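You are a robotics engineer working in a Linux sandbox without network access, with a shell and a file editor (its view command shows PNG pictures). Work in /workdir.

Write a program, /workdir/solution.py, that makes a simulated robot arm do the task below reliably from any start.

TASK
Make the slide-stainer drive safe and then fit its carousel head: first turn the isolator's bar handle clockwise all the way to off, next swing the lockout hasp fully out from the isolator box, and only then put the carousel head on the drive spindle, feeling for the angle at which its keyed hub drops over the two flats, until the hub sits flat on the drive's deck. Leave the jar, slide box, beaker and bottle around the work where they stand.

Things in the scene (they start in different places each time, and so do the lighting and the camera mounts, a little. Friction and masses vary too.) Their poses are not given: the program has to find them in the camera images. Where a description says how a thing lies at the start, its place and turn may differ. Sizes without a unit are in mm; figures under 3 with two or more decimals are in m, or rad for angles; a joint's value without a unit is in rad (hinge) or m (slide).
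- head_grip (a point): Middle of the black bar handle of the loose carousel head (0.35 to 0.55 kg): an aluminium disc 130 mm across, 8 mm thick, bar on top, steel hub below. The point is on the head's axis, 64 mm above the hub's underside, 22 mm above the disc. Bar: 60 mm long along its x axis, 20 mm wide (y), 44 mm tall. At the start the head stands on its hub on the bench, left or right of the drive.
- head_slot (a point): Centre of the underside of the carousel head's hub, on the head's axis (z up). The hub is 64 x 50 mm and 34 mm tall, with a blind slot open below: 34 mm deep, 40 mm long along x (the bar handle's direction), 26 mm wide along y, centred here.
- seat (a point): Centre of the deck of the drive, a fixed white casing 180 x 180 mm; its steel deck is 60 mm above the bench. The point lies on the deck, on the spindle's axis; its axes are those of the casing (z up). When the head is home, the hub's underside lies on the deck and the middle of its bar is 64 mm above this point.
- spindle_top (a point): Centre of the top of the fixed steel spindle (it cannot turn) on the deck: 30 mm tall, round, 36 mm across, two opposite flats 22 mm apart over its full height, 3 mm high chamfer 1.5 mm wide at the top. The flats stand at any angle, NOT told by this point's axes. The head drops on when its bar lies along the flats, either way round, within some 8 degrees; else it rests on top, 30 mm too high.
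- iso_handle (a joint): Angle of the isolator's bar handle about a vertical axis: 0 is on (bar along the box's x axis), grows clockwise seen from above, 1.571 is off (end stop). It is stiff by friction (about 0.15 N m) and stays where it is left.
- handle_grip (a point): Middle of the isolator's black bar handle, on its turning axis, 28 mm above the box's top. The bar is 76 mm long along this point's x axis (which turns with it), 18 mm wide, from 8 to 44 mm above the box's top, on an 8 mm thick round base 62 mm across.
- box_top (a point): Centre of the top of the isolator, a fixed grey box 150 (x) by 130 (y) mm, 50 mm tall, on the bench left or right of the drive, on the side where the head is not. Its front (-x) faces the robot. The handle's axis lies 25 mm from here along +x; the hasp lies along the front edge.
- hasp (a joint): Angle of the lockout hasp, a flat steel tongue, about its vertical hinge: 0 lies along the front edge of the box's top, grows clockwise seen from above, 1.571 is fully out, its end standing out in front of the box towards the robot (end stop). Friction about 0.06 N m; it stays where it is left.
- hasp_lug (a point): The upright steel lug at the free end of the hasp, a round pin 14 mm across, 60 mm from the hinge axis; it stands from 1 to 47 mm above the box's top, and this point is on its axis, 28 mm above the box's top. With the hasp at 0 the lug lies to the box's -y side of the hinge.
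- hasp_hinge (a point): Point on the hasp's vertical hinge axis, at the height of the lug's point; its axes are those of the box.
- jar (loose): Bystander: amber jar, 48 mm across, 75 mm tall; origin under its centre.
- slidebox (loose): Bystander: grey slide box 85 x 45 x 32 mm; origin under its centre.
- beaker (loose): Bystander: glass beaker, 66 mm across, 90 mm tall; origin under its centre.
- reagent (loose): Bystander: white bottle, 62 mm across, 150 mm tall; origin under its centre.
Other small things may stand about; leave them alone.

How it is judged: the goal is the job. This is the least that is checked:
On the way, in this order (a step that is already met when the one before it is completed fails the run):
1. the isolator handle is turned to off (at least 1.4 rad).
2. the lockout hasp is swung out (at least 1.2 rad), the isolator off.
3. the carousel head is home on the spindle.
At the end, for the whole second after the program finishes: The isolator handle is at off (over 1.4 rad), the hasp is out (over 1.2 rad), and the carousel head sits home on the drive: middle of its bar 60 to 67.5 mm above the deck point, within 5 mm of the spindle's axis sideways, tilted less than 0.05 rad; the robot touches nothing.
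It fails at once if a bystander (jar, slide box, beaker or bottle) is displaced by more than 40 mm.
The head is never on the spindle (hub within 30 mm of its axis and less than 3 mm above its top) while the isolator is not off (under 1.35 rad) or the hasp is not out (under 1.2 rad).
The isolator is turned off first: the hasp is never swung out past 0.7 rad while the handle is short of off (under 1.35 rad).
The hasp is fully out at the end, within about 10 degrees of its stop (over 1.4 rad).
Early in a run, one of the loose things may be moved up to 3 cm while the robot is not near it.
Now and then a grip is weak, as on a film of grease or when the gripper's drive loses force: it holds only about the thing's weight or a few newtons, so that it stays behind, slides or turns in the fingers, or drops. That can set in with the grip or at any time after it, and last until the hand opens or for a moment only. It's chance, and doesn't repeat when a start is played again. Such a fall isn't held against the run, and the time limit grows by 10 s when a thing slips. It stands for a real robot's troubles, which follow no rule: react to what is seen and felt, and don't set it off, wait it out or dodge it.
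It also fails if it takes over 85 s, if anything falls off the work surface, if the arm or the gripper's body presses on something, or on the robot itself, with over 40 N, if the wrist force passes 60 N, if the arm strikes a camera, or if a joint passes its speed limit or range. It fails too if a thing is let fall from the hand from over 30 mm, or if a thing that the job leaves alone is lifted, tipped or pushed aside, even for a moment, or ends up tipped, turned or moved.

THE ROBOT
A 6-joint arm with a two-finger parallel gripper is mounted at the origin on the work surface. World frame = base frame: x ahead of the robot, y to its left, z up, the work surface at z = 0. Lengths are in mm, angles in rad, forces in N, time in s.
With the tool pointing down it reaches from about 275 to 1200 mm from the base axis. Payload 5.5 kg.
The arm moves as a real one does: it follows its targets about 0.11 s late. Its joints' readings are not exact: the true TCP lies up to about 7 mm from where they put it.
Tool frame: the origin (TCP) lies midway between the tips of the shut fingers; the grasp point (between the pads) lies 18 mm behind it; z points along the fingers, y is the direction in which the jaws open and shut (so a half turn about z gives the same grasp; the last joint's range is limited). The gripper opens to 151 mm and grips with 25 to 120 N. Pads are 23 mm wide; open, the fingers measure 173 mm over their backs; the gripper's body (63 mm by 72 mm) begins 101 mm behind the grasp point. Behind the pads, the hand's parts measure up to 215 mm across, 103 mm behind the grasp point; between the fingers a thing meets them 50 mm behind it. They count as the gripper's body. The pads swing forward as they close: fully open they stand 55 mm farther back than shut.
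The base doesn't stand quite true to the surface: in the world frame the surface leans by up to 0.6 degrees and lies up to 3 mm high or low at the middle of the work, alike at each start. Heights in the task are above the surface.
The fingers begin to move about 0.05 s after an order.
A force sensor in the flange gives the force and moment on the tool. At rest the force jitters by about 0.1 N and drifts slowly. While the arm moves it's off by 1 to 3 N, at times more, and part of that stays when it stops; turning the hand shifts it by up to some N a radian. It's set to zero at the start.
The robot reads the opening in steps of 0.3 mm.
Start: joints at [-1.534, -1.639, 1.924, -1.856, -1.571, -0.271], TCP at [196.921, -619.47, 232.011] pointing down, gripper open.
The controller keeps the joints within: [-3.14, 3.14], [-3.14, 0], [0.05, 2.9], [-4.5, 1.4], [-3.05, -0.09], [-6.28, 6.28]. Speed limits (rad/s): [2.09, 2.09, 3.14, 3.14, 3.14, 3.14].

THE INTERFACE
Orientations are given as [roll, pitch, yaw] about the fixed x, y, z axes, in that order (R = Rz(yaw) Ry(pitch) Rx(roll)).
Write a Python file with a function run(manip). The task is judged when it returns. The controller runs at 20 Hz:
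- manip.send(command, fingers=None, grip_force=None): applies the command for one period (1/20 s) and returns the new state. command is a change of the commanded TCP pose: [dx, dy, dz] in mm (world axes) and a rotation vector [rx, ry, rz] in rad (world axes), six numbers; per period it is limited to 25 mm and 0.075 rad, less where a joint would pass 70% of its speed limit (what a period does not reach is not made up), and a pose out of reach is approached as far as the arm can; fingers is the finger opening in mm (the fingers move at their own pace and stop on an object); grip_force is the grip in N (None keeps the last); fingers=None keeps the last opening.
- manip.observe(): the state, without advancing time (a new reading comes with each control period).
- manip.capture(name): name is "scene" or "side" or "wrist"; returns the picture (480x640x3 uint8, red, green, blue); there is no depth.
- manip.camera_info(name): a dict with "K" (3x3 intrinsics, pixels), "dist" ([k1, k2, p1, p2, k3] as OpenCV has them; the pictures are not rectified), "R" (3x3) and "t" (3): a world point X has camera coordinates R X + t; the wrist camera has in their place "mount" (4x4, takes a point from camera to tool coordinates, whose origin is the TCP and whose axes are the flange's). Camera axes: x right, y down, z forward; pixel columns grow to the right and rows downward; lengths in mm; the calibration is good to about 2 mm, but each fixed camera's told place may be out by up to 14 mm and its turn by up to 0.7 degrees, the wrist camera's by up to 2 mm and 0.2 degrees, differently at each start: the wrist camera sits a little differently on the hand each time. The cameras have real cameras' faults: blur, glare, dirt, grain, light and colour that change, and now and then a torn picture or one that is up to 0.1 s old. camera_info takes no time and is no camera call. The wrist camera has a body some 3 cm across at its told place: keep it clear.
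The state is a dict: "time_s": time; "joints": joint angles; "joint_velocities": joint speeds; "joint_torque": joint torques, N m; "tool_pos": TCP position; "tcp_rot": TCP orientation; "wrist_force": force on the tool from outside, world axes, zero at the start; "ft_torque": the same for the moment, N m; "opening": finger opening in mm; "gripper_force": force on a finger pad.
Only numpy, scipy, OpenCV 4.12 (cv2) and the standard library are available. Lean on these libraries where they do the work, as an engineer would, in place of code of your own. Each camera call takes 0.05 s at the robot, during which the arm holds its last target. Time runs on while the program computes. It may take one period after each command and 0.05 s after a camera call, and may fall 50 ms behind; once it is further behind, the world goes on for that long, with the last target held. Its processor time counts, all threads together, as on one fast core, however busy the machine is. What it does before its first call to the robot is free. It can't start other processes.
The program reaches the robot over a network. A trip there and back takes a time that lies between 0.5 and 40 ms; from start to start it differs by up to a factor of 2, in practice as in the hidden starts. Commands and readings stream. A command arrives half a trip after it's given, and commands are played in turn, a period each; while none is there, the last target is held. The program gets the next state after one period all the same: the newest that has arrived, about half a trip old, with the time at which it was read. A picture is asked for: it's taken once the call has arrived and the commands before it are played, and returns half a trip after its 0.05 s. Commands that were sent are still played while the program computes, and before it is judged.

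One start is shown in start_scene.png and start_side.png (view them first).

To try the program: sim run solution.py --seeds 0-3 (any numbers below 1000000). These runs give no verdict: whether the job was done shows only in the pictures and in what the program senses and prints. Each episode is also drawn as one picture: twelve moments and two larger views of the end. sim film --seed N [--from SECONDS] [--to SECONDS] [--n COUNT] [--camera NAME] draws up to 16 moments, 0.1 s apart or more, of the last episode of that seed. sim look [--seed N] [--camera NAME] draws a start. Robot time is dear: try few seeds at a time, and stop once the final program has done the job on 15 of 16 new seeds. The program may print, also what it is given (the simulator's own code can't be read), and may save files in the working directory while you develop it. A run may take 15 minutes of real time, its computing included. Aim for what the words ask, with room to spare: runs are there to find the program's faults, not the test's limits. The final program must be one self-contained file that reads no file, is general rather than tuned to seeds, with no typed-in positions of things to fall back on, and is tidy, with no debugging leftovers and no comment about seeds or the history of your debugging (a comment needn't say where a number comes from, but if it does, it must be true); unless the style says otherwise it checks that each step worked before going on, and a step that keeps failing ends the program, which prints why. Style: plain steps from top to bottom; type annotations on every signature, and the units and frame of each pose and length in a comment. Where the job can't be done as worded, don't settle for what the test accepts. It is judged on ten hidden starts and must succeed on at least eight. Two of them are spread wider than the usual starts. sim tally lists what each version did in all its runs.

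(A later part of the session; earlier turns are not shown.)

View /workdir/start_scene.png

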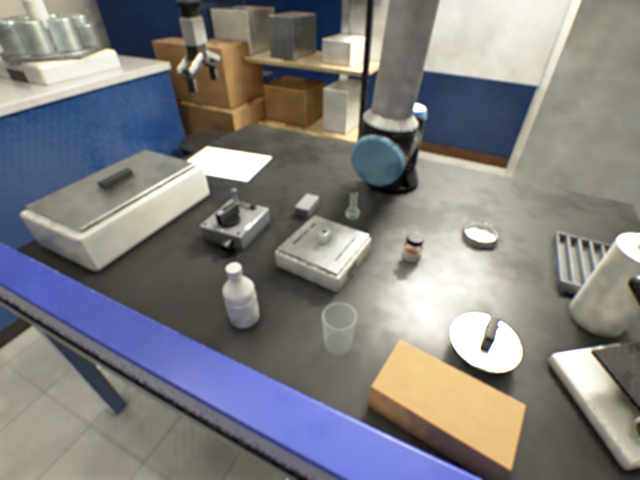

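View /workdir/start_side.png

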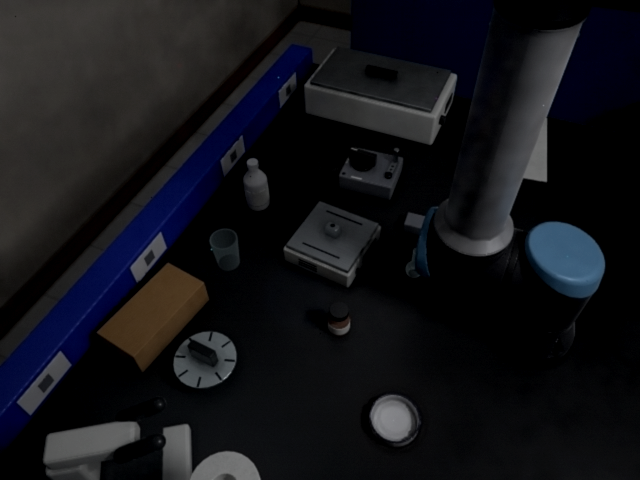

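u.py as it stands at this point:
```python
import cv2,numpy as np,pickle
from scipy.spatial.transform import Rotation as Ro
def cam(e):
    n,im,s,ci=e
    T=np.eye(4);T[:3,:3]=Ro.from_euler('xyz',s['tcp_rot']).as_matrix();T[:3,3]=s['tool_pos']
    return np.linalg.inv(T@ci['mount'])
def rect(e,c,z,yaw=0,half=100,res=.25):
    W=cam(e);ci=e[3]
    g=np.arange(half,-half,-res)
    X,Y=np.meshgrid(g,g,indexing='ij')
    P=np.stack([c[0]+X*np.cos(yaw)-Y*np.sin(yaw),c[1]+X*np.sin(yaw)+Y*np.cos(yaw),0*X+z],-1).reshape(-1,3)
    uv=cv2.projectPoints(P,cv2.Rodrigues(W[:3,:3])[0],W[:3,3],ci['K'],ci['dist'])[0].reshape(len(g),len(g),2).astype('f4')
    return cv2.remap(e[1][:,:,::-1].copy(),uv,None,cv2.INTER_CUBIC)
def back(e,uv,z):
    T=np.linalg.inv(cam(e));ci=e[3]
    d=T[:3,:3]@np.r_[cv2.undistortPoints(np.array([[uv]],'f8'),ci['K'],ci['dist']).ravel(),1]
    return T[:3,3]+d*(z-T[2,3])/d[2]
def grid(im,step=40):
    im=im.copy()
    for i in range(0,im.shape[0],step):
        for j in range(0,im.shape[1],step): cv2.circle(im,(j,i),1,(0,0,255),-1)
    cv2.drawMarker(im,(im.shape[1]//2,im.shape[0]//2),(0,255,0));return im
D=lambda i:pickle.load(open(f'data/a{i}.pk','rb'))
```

```bash
cd /workdir; cat > t3.py <<'E'
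from u import *
d=D(0)
def ray(e,uv):
    ci=e[3];return -ci['R'].T@ci['t'],ci['R'].T@np.r_[cv2.undistortPoints(np.array([[uv]],'f8'),ci['K'],ci['dist']).ravel(),1]
def tri(a,b):
    (o,u),(p,v)=ray(d[0],a),ray(d[1],b);s=np.linalg.lstsq(np.c_[u,-v],p-o,rcond=None)[0];print((o+s[0]*u).round(),(p+s[1]*v).round())
tri((626,234),(220,455));tri((80,186),(393,78));tri((185,275),(269,149))
o,u=ray(d[1],(165,393))
for z in (250,300,350):print(o+u*(z-o[2])/u[2])
E
python3 t3.py
cat > part_motion.py <<'E'


# --------------------------------------------------------------------- motion

PERIOD = 0.05
WIDE_OPEN = 151.0


class Arm:
    """Moves the downward-pointing hand; pose is the commanded TCP pose in the world frame."""

    def __init__(self, manip: Any) -> None:
        self.manip = manip
        self.camera = manip.camera_info("wrist")
        self.state = manip.observe()
        self.pose = np.append(self.state["tool_pos"], self.state["tcp_rot"][2])
        self.fingers = WIDE_OPEN  # commanded opening, mm
        self.grip_force = 40.0
        self.zero = np.zeros(4)

    def step(self, change: Array) -> None:
        """Change the commanded pose over one period."""
        self.state = self.manip.send([*change[:3], 0.0, 0.0, change[3]], self.fingers, self.grip_force)
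        self.pose = self.pose + change

    def hold(self, periods: int) -> None:
        """Keep the commanded pose."""
        for _ in range(periods):
            self.step(np.zeros(4))

    def actual(self) -> Array:
        """The TCP pose as read, its yaw unwrapped like the commanded one."""
        return np.append(self.state["tool_pos"], self.pose[3] + wrap(self.state["tcp_rot"][2] - self.pose[3]))

    def load(self) -> Array:
        """Force on the tool (world axes) and moment about the vertical, since the last tare."""
        return np.append(self.state["wrist_force"], self.state["ft_torque"][2]) - self.zero

    def tare(self) -> None:
        """Take the present load, averaged over three periods, as zero."""
        loads = []
        for _ in range(3):
            self.hold(1)
            loads.append(self.load())
        self.zero = self.zero + np.mean(loads, axis=0)

    def changes(self, goal: Array, speed: float) -> Array:
        """Changes per period along a straight line to a pose, easing in and out (speed in mm/s)."""
        way = np.asarray(goal) - self.pose
        length = np.linalg.norm(way[:3])
        ramp = max(1, int(np.ceil(min(7, np.sqrt(max(length / 3.5, abs(way[3]) / 0.015))))))
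        cruise = max(ramp, int(np.ceil(max(length / speed, abs(way[3]) / 1.4) / PERIOD)))
        shares = np.convolve(np.ones(cruise) / cruise, np.ones(ramp) / ramp)
        return shares[:, None] * way

    def move(self, goal: Array | list[float], speed: float = 420.0) -> None:
        """Move in a straight line through free space."""
        for change in self.changes(goal, speed):
            self.step(change)

    def rise(self, height: float, speed: float = 420.0) -> None:
        """Move straight up or down to a TCP height (mm, world frame)."""
        self.move([*self.pose[:2], height, self.pose[3]], speed)

    def settle(self) -> None:
        """Wait until the arm stands, then take its pose as the commanded one."""
        for _ in range(20):
            before = self.actual()
            self.hold(1)
            if np.linalg.norm((self.actual() - before) * [1, 1, 1, 150]) < 0.12:
                break
        if np.linalg.norm((self.actual() - self.pose) * [1, 1, 1, 150]) > 1.5:
            self.pose = self.actual()

    def set_fingers(self, opening: float) -> None:
        """Open or shut (mm), and wait until the fingers have arrived or stopped."""
        self.fingers = opening
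        still = 0
        for _ in range(60):
            before = self.state["opening"]
            if abs(before - opening) < 1.5 or still >= 4:
                break
            self.hold(1)
            still = still + 1 if abs(self.state["opening"] - before) < 0.4 else 0

    def nearest_yaw(self, yaw: float, period: float) -> float:
        """Of the yaws equal to this one modulo period, the nearest that the last joint allows."""
        centre = float(np.clip(self.pose[3], -3.0, 1.5))
        return centre + wrap(yaw - centre, period)

    def look(self, clear: Array = CLEAR_OPEN) -> View:
        """Take a wrist picture with the arm at rest."""
        self.settle()
        self.hold(1)
        picture = self.manip.capture("wrist")
        self.state = self.manip.observe()
        return View(picture, self.state, self.camera, clear)
E
cat > dbg.py <<'E'

# ---- development hooks
import pickle,os,time as _t
np.set_printoptions(precision=2,suppress=True,linewidth=170)
_run=run
class _M:
    def __init__(s,m): s.m=m;s.pics=[];s.log=[];s.cmd=None
    def camera_info(s,n): return s.m.camera_info(n)
    def observe(s): return s.m.observe()
    def capture(s,n):
        im=s.m.capture(n); s.pics.append((n,im,s.m.observe(),s.m.camera_info(n))); return im
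    def send(s,c,f=None,g=None):
        st=s.m.send(c,f,g); s.log.append((np.array(c),f,g,st)); return st
def run(m):
    w=_M(m)
    try: _run(w)
    finally:
        import uuid; n=uuid.uuid4().hex[:5]
        pickle.dump((w.pics,w.log),open(f'data/r{n}.pk','wb')); print('saved',n,'t',m.observe()['time_s'])
E
cat > exp1.py <<'E'

def run(manip):
    arm=Arm(manip)
    def P(*a): print(round(arm.state['time_s'],2),*a)
    def trace(ch,n,stop=lambda l:False):
        for i in range(n):
            arm.step(np.array(ch,float)); P('   ',arm.actual()-arm.pose,arm.actual()[2:],arm.load(),arm.state['opening'],round(arm.state['gripper_force'],1))
            if stop(arm.load()): break
    arm.move([540,0,500,0]); v=arm.look()
    drive=find_drive(v,np.array([540,0,60]),(230,480),2.5);iso=find_isolator(v,np.array([540,0,50]),(230,480),2.5);head=find_head(v,np.array([540,0,0]),(230,480),2.5)
    P(drive,iso,head)
    b=iso.pose; ax=on_box(b,HANDLE_AXIS)
    arm.move([*b[:2],170,b[3]]); b=find_isolator(arm.look(),b[:3],(20,20),1.5).pose;P(b); ax=on_box(b,HANDLE_AXIS)
    arm.fingers=45; arm.move([*ax[:2],150,b[3]-b[4]]); arm.set_fingers(45); P('narrow')
    arm.rise(b[2]+18); arm.settle(); arm.tare(); arm.grip_force=30; arm.fingers=0
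    trace([0,0,0,0],12)
    trace([0,0,0,-.05],int((1.5-b[4])/.05),lambda l:np.linalg.norm(l[:3])>30)
    trace([0,0,0,-.01],25,lambda l:abs(l[3])>.7)
    trace([0,0,0,0],5)
    arm.set_fingers(45); arm.rise(120); arm.fingers=151; arm.move([*b[:2],170,arm.pose[3]]); arm.set_fingers(151)
    f=find_isolator(arm.look(),b[:3],(20,20),1.5);P(f);b=f.pose
    h=on_box(b,HINGE)
    def lug(a): return np.r_[h[:2]+turn(b[3]-a)@[0,-60],b[2]+30,b[3]-a-QUARTER]
    arm.fingers=30; arm.move(lug(b[5])+[0,0,50,0]); arm.set_fingers(30); arm.move(lug(b[5])); arm.set_fingers(18);arm.settle();arm.tare()
    a=b[5]
    while a<1.8:
        a+=.05 if a<1.45 else .01
        trace(lug(a)-arm.pose,1)
        if np.linalg.norm(arm.load()[:2])>10: break
    trace([0,0,0,0],4)
    arm.move(lug(a-.04)); arm.set_fingers(30); arm.rise(130); arm.fingers=151; arm.move([*on_box(b,np.array([-25,0]))[:2],190,arm.pose[3]]); arm.set_fingers(151)
    P(find_isolator(arm.look(),b[:3],(20,20),1.5))
    d=drive.pose
    for yaw in (-np.pi,-QUARTER,0):
        arm.move([*d[:2],120 ,yaw]); v=arm.look(); f=find_drive(v,d[:3],(20,20),1.5); fl=find_flats(v,f.pose); P(f,fl)
    d=f.pose
    hd=head.pose
    arm.rise(170);arm.move([*hd[:2],150,wrap(hd[3],np.pi)]); f=find_head(arm.look(),hd[:3],(45,45),1.5);P(f);hd=f.pose
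    arm.fingers=50;arm.move([*hd[:2],130,arm.nearest_yaw(hd[3],np.pi)]);arm.set_fingers(50);arm.rise(hd[2]+52);arm.settle();arm.tare();arm.grip_force=60;arm.fingers=0
    trace([0,0,0,0],12); arm.rise(165); trace([0,0,0,0],6)
    f=find_head(arm.look(CLEAR_HOLDING),arm.pose[:3]-[0,0,52],(10,10),1.5);P(f,arm.pose)
    arm.move([*d[:2],165,arm.nearest_yaw(fl[0],np.pi)+.6]);
    f=find_head(arm.look(CLEAR_HOLDING),arm.pose[:3]-[0,0,52],(10,10),1.5);P(f,arm.pose)
    arm.rise(d[2]+30+52+4);arm.settle();arm.tare()
    trace([0,0,-.3,0],30,lambda l:l[2]>5);trace([0,0,0,0],6)
    for i in range(60):
        trace([0,0,np.clip((arm.load()[2]-6)*.02,-.2,.4),-.015],1)
    arm.look(CLEAR_HOLDING)
E
cat part_vision.py part_motion.py exp1.py dbg.py > dev.py; sim run dev.py --seeds 1
```

```text
[415. 578. 187.] [414. 576. 187.]
[ 576. -645.  125.] [ 576. -646.  128.]
[ 749. -169.  133.] [ 749. -171.  136.]
[520.78063565 547.96449727 250.        ]
[495.30672409 563.5968402  300.        ]
[469.83281254 579.22918312 350.        ]
seed 1: ran (34.73 s, 0.5 s of it while the program computed)
  peaks (forces smoothed over 0.04 s; joint_speed as a share of its limit): {'wrist_N': 26.22, 'joint_speed': 0.62}
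  printed:
    2.57 Fit(pose=array([581.32, -22.06,  59.03,   0.19]), quality=0.8942307692307693) Fit(pose=array([612.04, 224.61,  50.22,   0.03,   0.07,  -0.  ]), quality=0.7276785714285714) Fit(pose=array([ 447.9 , -216.91,    7.88,    1.07]), quality=0.921875)
    4.54 [611.79 224.83  47.31   0.02   0.06   0.  ]
    5.37 narrow
    6.32     [ 0.01 -0.    0.   -0.  ] [65.31 -0.04] [-0.07 -0.1  -0.2  -0.01] 44.879999999999995 0.0
    6.37     [-0.01  0.02  0.02 -0.  ] [65.32 -0.04] [-0.11 -0.22 -0.19  0.  ] 39.984 0.0
    6.42     [-0.01 -0.02  0.   -0.  ] [65.31 -0.04] [ 0.09 -0.07 -0.08 -0.  ] 32.096 0.0
    6.47     [0.01 0.03 0.01 0.  ] [65.32 -0.04] [ 0.01  0.25 -0.1  -0.  ] 23.936 0.0
    6.52     [ 0.14 -0.81  0.2  -0.  ] [65.51 -0.04] [-12.01 -21.08  26.32   0.08] 16.864 30.9
    6.57     [ 0.13 -1.06  0.36 -0.  ] [65.67 -0.04] [ -6.74 -12.69  11.83   0.09] 16.864 29.1
    6.62     [ 0.13 -1.06  0.41 -0.  ] [65.72 -0.04] [ -6.81 -12.71  11.91   0.09] 16.864 29.1
    6.67     [ 0.12 -1.08  0.39 -0.  ] [65.69 -0.04] [ -6.77 -12.6   12.2    0.1 ] 16.864 29.1
    6.72     [ 0.12 -1.07  0.37 -0.  ] [65.68 -0.04] [ -6.59 -12.5   11.63   0.08] 16.864 29.1
    6.77     [ 0.1  -1.06  0.38 -0.  ] [65.69 -0.04] [ -6.57 -12.52  11.92   0.1 ] 16.864 29.1
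    6.82     [ 0.11 -1.07  0.38 -0.  ] [65.68 -0.04] [ -6.63 -12.45  11.69   0.09] 16.864 29.1
    6.87     [ 0.1  -1.04  0.36 -0.  ] [65.67 -0.04] [ -6.61 -12.43  11.66   0.09] 16.864 29.1
    6.92     [ 0.1  -1.06  0.38  0.05] [65.69 -0.04] [ -6.86 -12.31  11.66   0.13] 16.864 29.1
    6.97     [ 0.13 -1.05  0.4   0.09] [65.71 -0.05] [ -6.56 -12.54  12.21   0.2 ] 16.864 29.2
    7.02     [ 0.11 -1.07  0.37  0.1 ] [65.68 -0.09] [ -6.38 -13.36  11.6    0.2 ] 16.864 29.2
    7.07     [ 0.13 -1.09  0.39  0.11] [65.7  -0.13] [ -6.39 -13.83  11.6    0.2 ] 16.864 29.2
    7.12     [ 0.12 -1.11  0.37  0.11] [65.67 -0.18] [ -7.12 -12.94  12.03   0.2 ] 16.864 29.2
    7.17     [ 0.13 -1.11  0.39  0.11] [65.69 -0.22] [ -6.59 -13.57  11.06   0.19] 16.864 29.2
    7.22     [ 0.11 -1.11  0.37  0.11] [65.68 -0.27] [ -6.09 -13.97  11.32   0.19] 16.864 29.1
    7.27     [ 0.13 -1.11  0.38  0.11] [65.68 -0.32] [ -6.22 -15.41  11.4    0.2 ] 16.864 29.1
    7.32     [ 0.14 -1.13  0.4   0.11] [65.7  -0.37] [ -6.53 -15.65  11.86   0.19] 16.864 29.1
    7.37     [ 0.14 -1.14  0.39  0.11] [65.69 -0.42] [ -6.69 -15.86  12.02   0.19] 16.864 29.1
    7.42     [ 0.16 -1.14  0.4   0.11] [65.71 -0.47] [ -6.83 -16.09  11.15   0.18] 16.864 29.1
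    7.47     [ 0.15 -1.18  0.38  0.11] [65.69 -0.52] [ -6.16 -16.72  12.07   0.18] 16.864 29.1
    7.52     [ 0.16 -1.2   0.42  0.11] [65.72 -0.57] [ -6.88 -16.79  12.02   0.17] 16.864 29.1
    7.57     [ 0.15 -1.21  0.4   0.11] [65.7  -0.62] [ -7.12 -17.19  11.45   0.18] 16.864 29.1
    7.62     [ 0.17 -1.22  0.41  0.11] [65.72 -0.67] [ -7.27 -17.34  11.03   0.18] 16.864 29.1
    7.67     [ 0.11 -1.23  0.36  0.11] [65.66 -0.72] [ -6.96 -18.59  11.69   0.17] 16.864 29.1
    7.72     [ 0.17 -1.27  0.41  0.11] [65.72 -0.77] [ -7.02 -18.23  12.37   0.17] 16.864 29.1
    7.77     [ 0.15 -1.24  0.4   0.11] [65.71 -0.82] [ -7.33 -18.89  12.51   0.17] 16.864 29.1
    7.82     [ 0.14 -1.27  0.37  0.11] [65.67 -0.87] [ -8.18 -18.91  12.88   0.17] 16.864 29.1
    7.87     [ 0.13 -1.3   0.39  0.11] [65.7  -0.92] [ -7.95 -19.28  11.9    0.15] 16.864 29.1
    7.92     [ 0.13 -1.3   0.38  0.11] [65.69 -0.97] [ -8.79 -20.08  12.44   0.15] 16.864 29.1
    7.97     [ 0.13 -1.34  0.36  0.11] [65.67 -1.02] [ -7.63 -19.99  12.47   0.15] 16.864 29.1
    8.02     [ 0.12 -1.36  0.37  0.11] [65.67 -1.07] [ -8.87 -19.91  13.01   0.14] 16.864 29.2
    8.07     [ 0.1  -1.36  0.37  0.11] [65.68 -1.12] [ -9.65 -19.6   12.65   0.14] 16.864 29.2
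    8.12     [ 0.1  -1.39  0.36  0.11] [65.67 -1.17] [ -9.55 -20.78  13.18   0.14] 16.864 29.2
    8.17     [ 0.09 -1.36  0.39  0.11] [65.69 -1.22] [ -9.46 -21.42  12.84   0.12] 16.864 29.2
    8.22     [ 0.08 -1.4   0.37  0.11] [65.68 -1.27] [-10.11 -20.84  12.18   0.12] 16.864 29.2
    8.27     [ 0.06 -1.44  0.36  0.11] [65.67 -1.32] [-11.07 -21.88  13.1    0.11] 16.864 29.3
    8.32     [ 0.1  -1.4   0.41  0.07] [65.72 -1.37] [-11.36 -22.24  13.41   0.12] 16.864 29.3
    8.37     [ 0.05 -1.42  0.37  0.05] [65.67 -1.41] [-11.95 -22.18  14.36   0.08] 16.864 29.3
    8.42     [ 0.04 -1.44  0.37  0.03] [65.67 -1.44] [-11.51 -21.99  14.04   0.08] 16.864 29.3
    8.47     [ 0.03 -1.44  0.39  0.03] [65.69 -1.45] [-11.66 -22.24  13.79   0.07] 16.864 29.3
    8.52     [-0.01 -1.44  0.34  0.02] [65.65 -1.46] [-12.17 -22.17  14.15   0.07] 16.864 29.3
    8.57     [ 0.01 -1.42  0.39  0.02] [65.7  -1.47] [-12.11 -22.35  13.82   0.08] 16.864 29.3
    8.62     [-0.   -1.44  0.34  0.02] [65.64 -1.49] [-12.12 -22.08  13.81   0.07] 16.864 29.3
    8.67     [ 0.02 -1.44  0.39  0.02] [65.69 -1.5 ] [-12.41 -22.19  14.04   0.06] 16.864 29.4
    8.72     [-0.01 -1.45  0.34  0.02] [65.64 -1.51] [-12.33 -22.37  13.78   0.08] 16.864 29.4
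    8.77     [ 0.02 -1.43  0.4   0.02] [65.71 -1.52] [-11.8  -22.43  14.14   0.07] 16.864 29.4
    8.82     [-0.02 -1.46  0.35  0.02] [65.65 -1.53] [-12.48 -22.78  14.41   0.07] 16.864 29.4
    8.87     [ 0.03 -1.45  0.39  0.02] [65.7  -1.54] [-12.79 -22.57  14.63   0.07] 16.864 29.4
    8.92     [-0.02 -1.46  0.37  0.02] [65.67 -1.55] [-13.1  -22.38  14.17   0.07] 16.864 29.4
    8.97     [-0.02 -1.44  0.36  0.02] [65.67 -1.56] [-12.81 -22.72  14.34   0.29] 16.864 29.7
    9.02     [-0.04 -1.43  0.37  0.02] [65.67 -1.57] [-12.88 -22.91  14.5    0.58] 16.864 30.9
    9.07     [-0.04 -1.43  0.39  0.02] [65.69 -1.58] [-13.09 -22.65  15.14   0.81] 16.864 32.9
    9.12     [-0.04 -1.41  0.4   0.01] [65.71 -1.58] [-13.35 -23.23  15.74   1.02] 16.864 35.4
    9.17     [-0.02 -1.43  0.4   0.01] [65.71 -1.59] [-13.6  -23.45  15.87   1.17] 16.864 37.4
    9.22     [-0.05 -1.44  0.4   0.  ] [65.7 -1.6] [-13.25 -23.11  16.07   1.22] 16.864 38.4
    9.27     [-0.   -1.46  0.41  0.  ] [65.72 -1.6 ] [-13.14 -22.87  15.88   1.26] 16.864 38.8
    9.32     [-0.03 -1.45  0.42  0.  ] [65.73 -1.6 ] [-13.56 -22.82  15.74   1.27] 16.864 39.0
    10.88 Fit(pose=array([613.27, 224.7 ,  46.64,   0.02,   1.58,  -0.  ]), quality=0.6473214285714286)
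    12.64     [ 2.87  0.   -0.02  0.05] [76.62 -1.55] [ 0.34 -0.08 -0.17  0.  ] 17.951999999999998 0.5
    12.69     [ 5.21 -0.16  0.02  0.09] [76.65 -1.56] [ 1.8   0.37 -0.62  0.01] 17.951999999999998 0.0
    12.74     [ 6.26 -0.38  0.01  0.1 ] [76.65 -1.59] [ 1.24 -0.48 -0.64  0.02] 17.951999999999998 0.0
    12.79     [ 6.72 -0.73  0.05  0.11] [76.68 -1.64] [ 2.82 -0.1  -1.52 -0.  ] 17.951999999999998 0.7
    12.84     [ 6.89 -1.04  0.07  0.11] [76.71 -1.68] [ 2.96  0.31 -2.48  0.02] 17.951999999999998 0.7
    12.89     [ 6.86 -1.37  0.08  0.11] [76.72 -1.73] [ 3.09 -0.39 -2.92  0.01] 17.951999999999998 0.7
    12.94     [ 6.74 -1.74  0.04  0.11] [76.68 -1.78] [ 2.63  0.1  -2.49  0.01] 17.951999999999998 0.7
    12.99     [ 6.65 -2.07  0.01  0.11] [76.65 -1.83] [ 2.37 -1.15 -2.7  -0.  ] 17.951999999999998 0.7
    13.04     [ 6.55 -2.37  0.04  0.11] [76.67 -1.88] [ 1.39 -0.1  -2.37  0.01] 17.951999999999998 0.7
    13.09     [ 6.4  -2.7   0.03  0.11] [76.66 -1.93] [ 1.59  0.65 -3.12 -0.01] 17.951999999999998 0.7
    13.14     [ 6.3  -3.03  0.05  0.11] [76.69 -1.98] [ 1.18  0.36 -2.19 -0.02] 17.951999999999998 0.7
    13.19     [ 6.14 -3.31  0.06  0.11] [76.7  -2.03] [ 0.62 -0.17 -2.59 -0.  ] 17.951999999999998 0.7
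    13.24     [ 5.98 -3.62  0.07  0.11] [76.71 -2.08] [ 1.66 -0.25 -2.71 -0.01] 17.951999999999998 0.7
    13.29     [ 5.77 -3.89  0.05  0.11] [76.69 -2.13] [ 0.79 -0.   -2.68 -0.  ] 17.951999999999998 0.7
    13.34     [ 5.59 -4.2   0.06  0.11] [76.7  -2.18] [ 0.87 -0.63 -2.71  0.  ] 17.951999999999998 0.7
    13.39     [ 5.38 -4.46  0.05  0.11] [76.69 -2.23] [-0.19  0.26 -2.89 -0.01] 17.951999999999998 0.7
    13.44     [ 5.19 -4.71  0.09  0.11] [76.73 -2.28] [-0.74 -0.76 -2.96 -0.02] 17.951999999999998 0.7
    13.49     [ 4.91 -4.95  0.08  0.11] [76.72 -2.33] [-1.03 -0.71 -2.38 -0.  ] 17.951999999999998 0.7
    13.54     [ 4.7  -5.19  0.1   0.11] [76.73 -2.38] [-0.76 -0.19 -2.21 -0.02] 17.951999999999998 0.7
    13.59     [ 4.45 -5.46  0.1   0.11] [76.73 -2.43] [-0.8  -1.09 -2.61  0.  ] 17.951999999999998 0.7
    13.64     [ 4.19 -5.63  0.12  0.11] [76.75 -2.48] [-0.69 -0.28 -2.72  0.01] 17.951999999999998 0.7
    13.69     [ 3.87 -5.83  0.07  0.11] [76.7  -2.53] [-0.87 -0.33 -2.71 -0.01] 17.951999999999998 0.7
    13.74     [ 3.56 -6.01  0.08  0.11] [76.72 -2.58] [-0.74 -0.61 -1.62  0.01] 17.951999999999998 0.7
    13.79     [ 3.3  -6.19  0.13  0.11] [76.76 -2.63] [-1.08 -0.09 -2.35  0.01] 17.951999999999998 0.7
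    13.84     [ 2.98 -6.35  0.11  0.11] [76.74 -2.68] [-1.77 -0.09 -2.84  0.  ] 17.951999999999998 0.7
    13.89     [ 2.69 -6.49  0.11  0.11] [76.74 -2.73] [-2.07 -0.68 -2.37 -0.  ] 17.951999999999998 0.7
    13.94     [ 2.34 -6.57  0.12  0.11] [76.75 -2.78] [-2.21  0.27 -2.02  0.  ] 17.951999999999998 0.7
    13.99     [ 2.01 -6.71  0.12  0.11] [76.75 -2.83] [-1.52 -0.02 -1.88  0.02] 17.951999999999998 0.7
    14.04     [ 1.66 -6.77  0.1   0.11] [76.74 -2.88] [-2.18 -0.01 -1.29  0.02] 17.951999999999998 0.7
    14.09     [ 1.34 -6.86  0.13  0.11] [76.76 -2.93] [-2.55  0.77 -1.61  0.01] 17.951999999999998 0.7
    14.14     [ 0.84 -4.57  0.1   0.08] [76.74 -2.98] [-2.94  1.33 -1.55  0.01] 17.951999999999998 0.7
    14.19     [ 0.5  -2.79  0.1   0.05] [76.74 -3.02] [-2.4   1.37 -0.67 -0.  ] 17.951999999999998 0.6
    14.24     [ 0.33 -1.95  0.1   0.03] [76.74 -3.04] [-3.33  1.6  -1.09  0.02] 17.951999999999998 0.5
    14.29     [ 0.28 -1.61  0.1   0.03] [76.74 -3.06] [-3.58  1.81 -1.18  0.02] 17.951999999999998 0.5
    14.34     [ 0.22 -1.48  0.09  0.02] [76.73 -3.07] [-3.81  1.26 -1.24  0.03] 17.951999999999998 0.5
    14.39     [ 0.21 -1.45  0.08  0.02] [76.72 -3.08] [-3.58  1.09 -1.57  0.03] 17.951999999999998 0.5
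    14.44     [ 0.2  -1.45  0.09  0.02] [76.73 -3.09] [-3.92  1.5  -2.33  0.02] 17.951999999999998 0.5
    14.49     [ 0.17 -1.43  0.09  0.02] [76.73 -3.1 ] [-3.54  1.61 -1.37  0.03] 17.951999999999998 0.5
    14.54     [ 0.17 -1.45  0.08  0.02] [76.71 -3.11] [-3.35  1.81 -1.47  0.02] 17.951999999999998 0.5
    14.59     [ 0.18 -1.45  0.1   0.02] [76.73 -3.12] [-3.34  1.81 -1.73  0.01] 17.951999999999998 0.5
    14.64     [ 0.13 -1.5   0.06  0.02] [76.7  -3.13] [-3.28 -1.31 -0.78  0.04] 17.951999999999998 2.1
    14.69     [ 0.19 -1.79  0.08  0.02] [76.71 -3.14] [-2.84 -5.65 -0.91  0.04] 17.951999999999998 3.9
    14.74     [ 0.25 -2.05  0.11  0.02] [76.75 -3.15] [-2.93 -9.4   0.1   0.05] 17.951999999999998 5.8
    14.79     [ 0.31 -2.38  0.14  0.02] [76.78 -3.16] [ -2.51 -13.08   0.29   0.06] 17.951999999999998 7.6
    14.84     [ 0.4  -2.11  0.13  0.01] [76.77 -3.17] [ -2.65 -15.95   1.14   0.06] 17.951999999999998 9.5
    14.89     [ 0.43 -1.91  0.14  0.01] [76.78 -3.18] [ -2.78 -18.33   0.89   0.08] 17.951999999999998 10.6
    14.94     [ 0.48 -1.86  0.13  0.  ] [76.77 -3.18] [ -3.37 -19.03   1.36   0.08] 17.951999999999998 11.0
    14.99     [ 0.49 -1.85  0.13  0.  ] [76.77 -3.19] [ -3.01 -19.3    1.52   0.08] 17.951999999999998 11.1
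    16.71 Fit(pose=array([613.29, 222.4 ,  46.22,   0.03,   1.57,   1.56]), quality=0.65625)
    18.13 Fit(pose=array([581.6 , -25.33,  58.97,   0.19]), quality=1.0) (-0.10471975511965978, 0.22626706198725371)
    20.0 Fit(pose=array([582.09, -23.39,  58.73,   0.19]), quality=1.0) (-0.026179938779914945, 0.10943156298968182)
    21.87 Fit(pose=array([580.33, -23.09,  59.11,   0.19]), quality=1.0) (-0.07853981633974483, 0.1831128905330504)
    23.78 Fit(pose=array([ 466.47, -232.63,   -1.  ,    1.07]), quality=0.9921875)
    25.48     [ 0.    0.    0.01 -0.  ] [51.01  1.07] [-0.17 -0.14 -0.31  0.01] 50.048 0.0
    25.53     [ 0.02 -0.01  0.04  0.  ] [51.04  1.07] [ 0.17  0.1  -0.38  0.01] 44.879999999999995 0.0
    25.58     [-0.   -0.02  0.02  0.  ] [51.02  1.07] [-0.25  0.29 -0.26 -0.  ] 36.992 0.0
    25.63     [ 0.   -0.01  0.02 -0.  ] [51.02  1.07] [-0.2   0.03  0.03 -0.  ] 29.104000000000003 0.0
    25.68     [0.01 0.01 0.02 0.  ] [51.02  1.07] [-0.64  0.09  0.38  0.  ] 20.944 0.9
    25.73     [ 0.41 -0.38  0.48  0.  ] [51.48  1.07] [ 0.58 -0.03  2.97  0.  ] 17.951999999999998 61.2
    25.78     [ 0.4  -0.4   0.47 -0.  ] [51.47  1.07] [ 0.34 -0.05  5.04 -0.01] 17.951999999999998 61.2
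    25.83     [ 0.42 -0.37  0.45  0.  ] [51.44  1.07] [ 0.29 -0.35  4.98  0.01] 17.951999999999998 61.2
    25.88     [ 0.42 -0.39  0.46  0.  ] [51.46  1.07] [ 0.4  -0.23  4.72  0.  ] 17.951999999999998 61.2
    25.93     [ 0.4  -0.36  0.44  0.  ] [51.44  1.07] [0.23 0.09 5.12 0.01] 17.951999999999998 61.2
    25.98     [ 0.39 -0.35  0.42  0.  ] [51.42  1.07] [ 0.34 -0.01  4.72  0.01] 17.951999999999998 61.2
    26.03     [ 0.41 -0.37  0.47  0.  ] [51.47  1.07] [ 0.14 -0.11  5.12  0.  ] 17.951999999999998 61.2
    26.63     [ 0.33 -0.33 -6.75  0.  ] [158.25   1.07] [-0.59 -0.27 -2.82  0.01] 17.951999999999998 60.1
    26.68     [ 0.33 -0.27 -2.56  0.  ] [162.44   1.07] [-0.09 -0.16 -2.99  0.01] 17.951999999999998 60.1
    26.73     [ 0.18 -0.17 -0.9   0.  ] [164.1    1.07] [-0.48 -0.55 -4.48  0.01] 17.951999999999998 60.1
    26.78     [-0.01  0.02 -0.44  0.  ] [164.56   1.07] [-0.28 -0.23 -5.35 -0.01] 17.951999999999998 60.1
    26.83     [-0.14  0.17 -0.39  0.  ] [164.61   1.07] [-0.37 -0.26 -5.51  0.  ] 17.951999999999998 60.1
    26.88     [-0.21  0.2  -0.38 -0.  ] [164.62   1.07] [-0.15 -0.55 -5.8  -0.  ] 17.951999999999998 60.1
    27.05 Fit(pose=array([ 465.5 , -231.77,  112.11,    1.07]), quality=0.9836065573770492) [ 466.47 -232.63  165.      1.07]
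    28.37 Fit(pose=array([579.41, -22.56, 110.71,   0.52]), quality=0.9508196721311475) [580.33 -23.09 165.     0.52]
    29.12     [-0.4   0.13 -0.13  0.  ] [144.69   0.52] [-0.06  0.17  0.06  0.01] 17.951999999999998 60.0
    29.17     [-0.38  0.15  0.1   0.  ] [144.61   0.52] [-0.02  0.16  0.34  0.  ] 17.951999999999998 60.0
    29.22     [-0.36  0.14  0.21  0.  ] [144.43   0.52] [-0.24  0.03  0.21  0.  ] 17.951999999999998 60.0
    29.27     [-0.38  0.12  0.27  0.  ] [144.18   0.52] [-0.26 -0.22  0.15  0.  ] 17.951999999999998 60.0
    29.32     [-0.39  0.11  0.26 -0.  ] [143.88   0.52] [-0.24 -0.13  0.13  0.01] 17.951999999999998 60.0
    29.37     [-0.36  0.13  0.28  0.  ] [143.59   0.52] [-0.5   0.34  0.18 -0.  ] 17.951999999999998 60.0
    29.42     [-0.4   0.17  0.25 -0.  ] [143.27   0.52] [-0.34  0.09  0.13 -0.01] 17.951999999999998 60.0
    29.47     [-0.39  0.15  0.27 -0.  ] [142.98   0.52] [-0.23  0.03  0.11 -0.  ] 17.951999999999998 60.0
    29.52     [-0.38  0.12  0.27  0.  ] [142.68   0.52] [-0.15  0.04  0.39  0.01] 17.951999999999998 60.0
    29.57     [-0.37  0.15  0.31  0.  ] [142.42   0.52] [ 0.08 -0.1   0.38  0.  ] 17.951999999999998 60.0
    29.62     [-0.38  0.16  0.27  0.  ] [142.09   0.52] [-0.2  -0.17  0.24  0.01] 17.951999999999998 60.0
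    29.67     [-0.36  0.14  0.29 -0.  ] [141.8    0.52] [0.17 0.13 0.4  0.  ] 17.951999999999998 60.0
    29.72     [-0.28  0.13  0.4   0.  ] [141.62   0.52] [-0.98  0.29  5.66 -0.  ] 17.951999999999998 60.8
    29.77     [-0.09  0.06  0.33  0.  ] [141.54   0.52] [-1.74  0.52  7.92 -0.02] 17.951999999999998 61.3
    29.82     [ 0.04 -0.01  0.27  0.  ] [141.48   0.52] [-1.92  0.42  8.82 -0.01] 17.951999999999998 61.5
    29.87     [ 0.13 -0.04  0.3   0.  ] [141.51   0.52] [-1.86  0.45  9.48 -0.  ] 17.951999999999998 61.5
    29.92     [ 0.15 -0.05  0.3   0.  ] [141.51   0.52] [-1.72  0.27  9.54 -0.01] 17.951999999999998 61.5
    29.97     [ 0.16 -0.04  0.28  0.  ] [141.5    0.52] [-1.87  0.53  9.47 -0.01] 17.951999999999998 61.5
    30.02     [ 0.16 -0.03  0.27  0.  ] [141.49   0.52] [-2.13  0.45  8.84  0.01] 17.951999999999998 61.5
    30.07     [ 0.14 -0.01  0.22  0.01] [141.49   0.52] [-1.96  0.41  9.3   0.  ] 17.951999999999998 61.5
    30.12     [ 0.18 -0.06  0.16  0.03] [141.49   0.52] [-1.23  0.09  8.1   0.02] 17.951999999999998 61.3
    30.17     [ 0.2  -0.07  0.17  0.03] [141.55   0.51] [-0.3   0.04  6.82  0.02] 17.951999999999998 61.1
    30.22     [ 0.21 -0.05  0.17  0.03] [141.57   0.49] [-0.03  0.42  6.12  0.03] 17.951999999999998 61.0
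    30.27     [ 0.16 -0.05  0.14  0.03] [141.54   0.48] [0.26 0.11 6.06 0.02] 17.951999999999998 60.9
    30.32     [ 0.15 -0.05  0.18  0.03] [141.57   0.47] [-0.28  0.06  5.96  0.01] 17.951999999999998 60.9
    30.37     [ 0.14 -0.04  0.14  0.03] [141.54   0.45] [ 0.52 -0.03  6.12  0.02] 17.951999999999998 60.9
    30.42     [ 0.14 -0.04  0.13  0.03] [141.53   0.44] [0.67 0.17 5.57 0.01] 17.951999999999998 60.9
    30.47     [ 0.1  -0.03  0.11  0.03] [141.5    0.42] [0.66 0.03 5.59 0.02] 17.951999999999998 60.9
    30.52     [ 0.1  -0.04  0.13  0.03] [141.52   0.41] [ 0.35 -0.34  5.46  0.02] 17.951999999999998 60.8
    30.57     [ 0.1  -0.05  0.15  0.03] [141.52   0.39] [ 0.43 -0.51  5.4   0.01] 17.951999999999998 60.8
    30.62     [0.09 0.01 0.13 0.03] [141.49   0.38] [ 0.4  -0.65  5.89  0.01] 17.951999999999998 60.8
    30.67     [0.09 0.01 0.11 0.03] [141.47   0.36] [0.3  0.   5.39 0.01] 17.951999999999998 60.8
    30.72     [0.07 0.   0.1  0.03] [141.45   0.35] [ 0.47 -0.    5.34  0.01] 17.951999999999998 60.8
    30.77     [ 0.07 -0.    0.12  0.03] [141.45   0.33] [-0.11 -0.22  4.64  0.01] 17.951999999999998 60.7
    30.82     [0.04 0.02 0.07 0.03] [141.38   0.32] [ 0.66 -1.01  4.92  0.  ] 17.951999999999998 60.7
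    30.87     [0.05 0.04 0.09 0.03] [141.38   0.3 ] [ 0.41 -1.07  4.76  0.01] 17.951999999999998 60.7
    30.92     [0.03 0.04 0.09 0.03] [141.35   0.29] [ 1.13 -1.01  4.16 -0.01] 17.951999999999998 60.6
    30.97     [0.   0.05 0.07 0.03] [141.29   0.27] [ 0.99 -0.81  3.97 -0.  ] 17.951999999999998 60.6
    31.02     [-0.04  0.03  0.05  0.03] [141.23   0.26] [ 0.65 -1.06  3.5   0.  ] 17.951999999999998 60.5
    31.07     [-0.03  0.04  0.07  0.03] [141.2    0.24] [ 1.08 -0.25  3.42 -0.  ] 17.951999999999998 60.5
    31.12     [-0.05  0.06  0.03  0.03] [141.11   0.23] [ 0.94 -0.61  2.88  0.  ] 17.951999999999998 60.5
    31.17     [-0.08  0.04  0.02  0.03] [141.04   0.21] [ 0.81 -0.79  2.72  0.02] 17.951999999999998 60.4
    31.22     [-0.19  0.06 -0.05  0.03] [140.9   0.2] [ 0.62 -2.04  1.05 -0.01] 17.951999999999998 60.1
    31.27     [-0.23  0.04 -0.08  0.03] [140.77   0.18] [ 1.17 -2.02  0.87 -0.03] 17.951999999999998 60.1
    31.32     [-0.27  0.05 -0.08  0.03] [140.67   0.17] [ 0.78 -1.71  0.49 -0.02] 17.951999999999998 60.0
    31.37     [-0.3   0.09 -0.09  0.03] [140.55   0.15] [ 1.05 -1.3   0.83 -0.  ] 17.951999999999998 60.0
    31.42     [-0.33  0.11 -0.13  0.03] [140.4    0.14] [ 1.12 -1.69  0.94 -0.04] 17.951999999999998 60.0
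    31.47     [-0.31  0.12 -0.11  0.03] [140.33   0.12] [ 0.77 -1.58  0.41 -0.03] 17.951999999999998 60.0
    31.52     [-0.36  0.14 -0.16  0.03] [140.16   0.11] [ 0.82 -1.52  0.48 -0.01] 17.951999999999998 60.0
    31.57     [-0.39  0.13 -0.17  0.03] [140.04   0.09] [ 0.7  -1.54  0.23 -0.01] 17.951999999999998 60.0
    31.62     [-0.36  0.13 -0.13  0.03] [139.97   0.08] [ 0.76 -1.24  0.04 -0.02] 17.951999999999998 60.0
    31.67     [-0.39  0.14 -0.16  0.03] [139.82   0.06] [ 0.97 -1.69 -0.36 -0.03] 17.951999999999998 60.0
    31.72     [-0.4   0.13 -0.16  0.03] [139.69   0.05] [ 0.59 -1.89  0.2  -0.02] 17.951999999999998 60.0
    31.77     [-0.37  0.1  -0.12  0.03] [139.61   0.03] [ 1.25 -2.08 -0.08 -0.02] 17.951999999999998 60.0
    31.82     [-0.38  0.14 -0.13  0.03] [139.48   0.02] [ 0.55 -1.86  0.69 -0.02] 17.951999999999998 60.0
    31.87     [-0.4   0.12 -0.18  0.03] [139.32   0.  ] [ 0.87 -1.83  0.65 -0.02] 17.951999999999998 60.0
    31.92     [-0.38  0.16 -0.15  0.03] [139.25  -0.01] [ 1.43 -1.7  -0.13 -0.02] 17.951999999999998 60.0
    31.97     [-0.37  0.15 -0.16  0.03] [139.12  -0.03] [ 1.01 -1.65  0.31 -0.01] 17.951999999999998 60.0
    32.02     [-0.38  0.14 -0.16  0.03] [139.01  -0.04] [ 1.19 -1.98  0.13 -0.04] 17.951999999999998 60.0
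    32.07     [-0.4   0.14 -0.17  0.03] [138.88  -0.06] [ 1.24 -2.32  0.05 -0.03] 17.951999999999998 60.0
    32.12     [-0.38  0.15 -0.13  0.03] [138.8   -0.07] [ 1.22 -2.36 -0.37 -0.03] 17.951999999999998 60.0
    32.17     [-0.38  0.14 -0.12  0.03] [138.68  -0.09] [ 1.07 -2.08  0.56 -0.03] 17.951999999999998 60.0
    32.22     [-0.39  0.15 -0.15  0.03] [138.54  -0.1 ] [ 0.76 -2.7   0.42 -0.03] 17.951999999999998 60.0
    32.27     [-0.39  0.13 -0.16  0.03] [138.42  -0.12] [ 0.88 -2.66  0.57 -0.04] 17.951999999999998 60.0
    32.32     [-0.37  0.12 -0.13  0.03] [138.34  -0.13] [ 0.74 -2.65  0.32 -0.04] 17.951999999999998 60.0
    32.37     [-0.36  0.13 -0.15  0.03] [138.21  -0.15] [ 1.35 -2.24 -0.05 -0.03] 17.951999999999998 60.0
    32.42     [-0.37  0.13 -0.14  0.03] [138.1   -0.16] [ 0.94 -2.18  0.46 -0.03] 17.951999999999998 60.0
    32.47     [-0.39  0.11 -0.16  0.03] [137.96  -0.18] [ 1.11 -2.67  0.48 -0.04] 17.951999999999998 60.0
    32.52     [-0.36  0.15 -0.14  0.03] [137.87  -0.19] [ 1.03 -2.76  0.26 -0.03] 17.951999999999998 60.0
    32.57     [-0.38  0.14 -0.14  0.03] [137.76  -0.21] [ 1.26 -3.03  0.07 -0.04] 17.951999999999998 60.0
    32.62     [-0.39  0.15 -0.16  0.03] [137.62  -0.22] [ 0.88 -2.9   0.18 -0.04] 17.951999999999998 60.0
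    32.67     [-0.39  0.14 -0.16  0.03] [137.51  -0.24] [ 1.37 -2.95  0.37 -0.05] 17.951999999999998 60.0
    32.72     [-0.4   0.15 -0.18  0.03] [137.38  -0.25] [ 0.98 -2.97  0.81 -0.04] 17.951999999999998 60.0
    32.77     [-0.36  0.13 -0.15  0.03] [137.3   -0.27] [ 0.7  -2.63  0.62  0.01] 17.951999999999998 60.1
    32.82     [-0.38  0.14 -0.17  0.03] [137.17  -0.28] [ 1.59 -2.39  0.57  0.06] 17.951999999999998 60.1
    32.87     [-0.33  0.15 -0.13  0.03] [137.1  -0.3] [ 1.65 -2.82  1.47  0.16] 17.951999999999998 60.2
    32.92     [-0.3   0.14 -0.1   0.03] [137.04  -0.31] [ 1.68 -3.06  2.01  0.28] 17.951999999999998 60.3
    32.97     [-0.26  0.15 -0.07  0.03] [136.99  -0.33] [ 1.01 -3.03  2.96  0.4 ] 17.951999999999998 60.4
    33.02     [-0.23  0.1  -0.08  0.03] [136.93  -0.34] [ 0.85 -3.31  3.11  0.55] 17.951999999999998 60.6
    saved 41e9c t 33.4333
seed 1 drawn, picture: /workdir/pics/film_6_1.png
1 run
```

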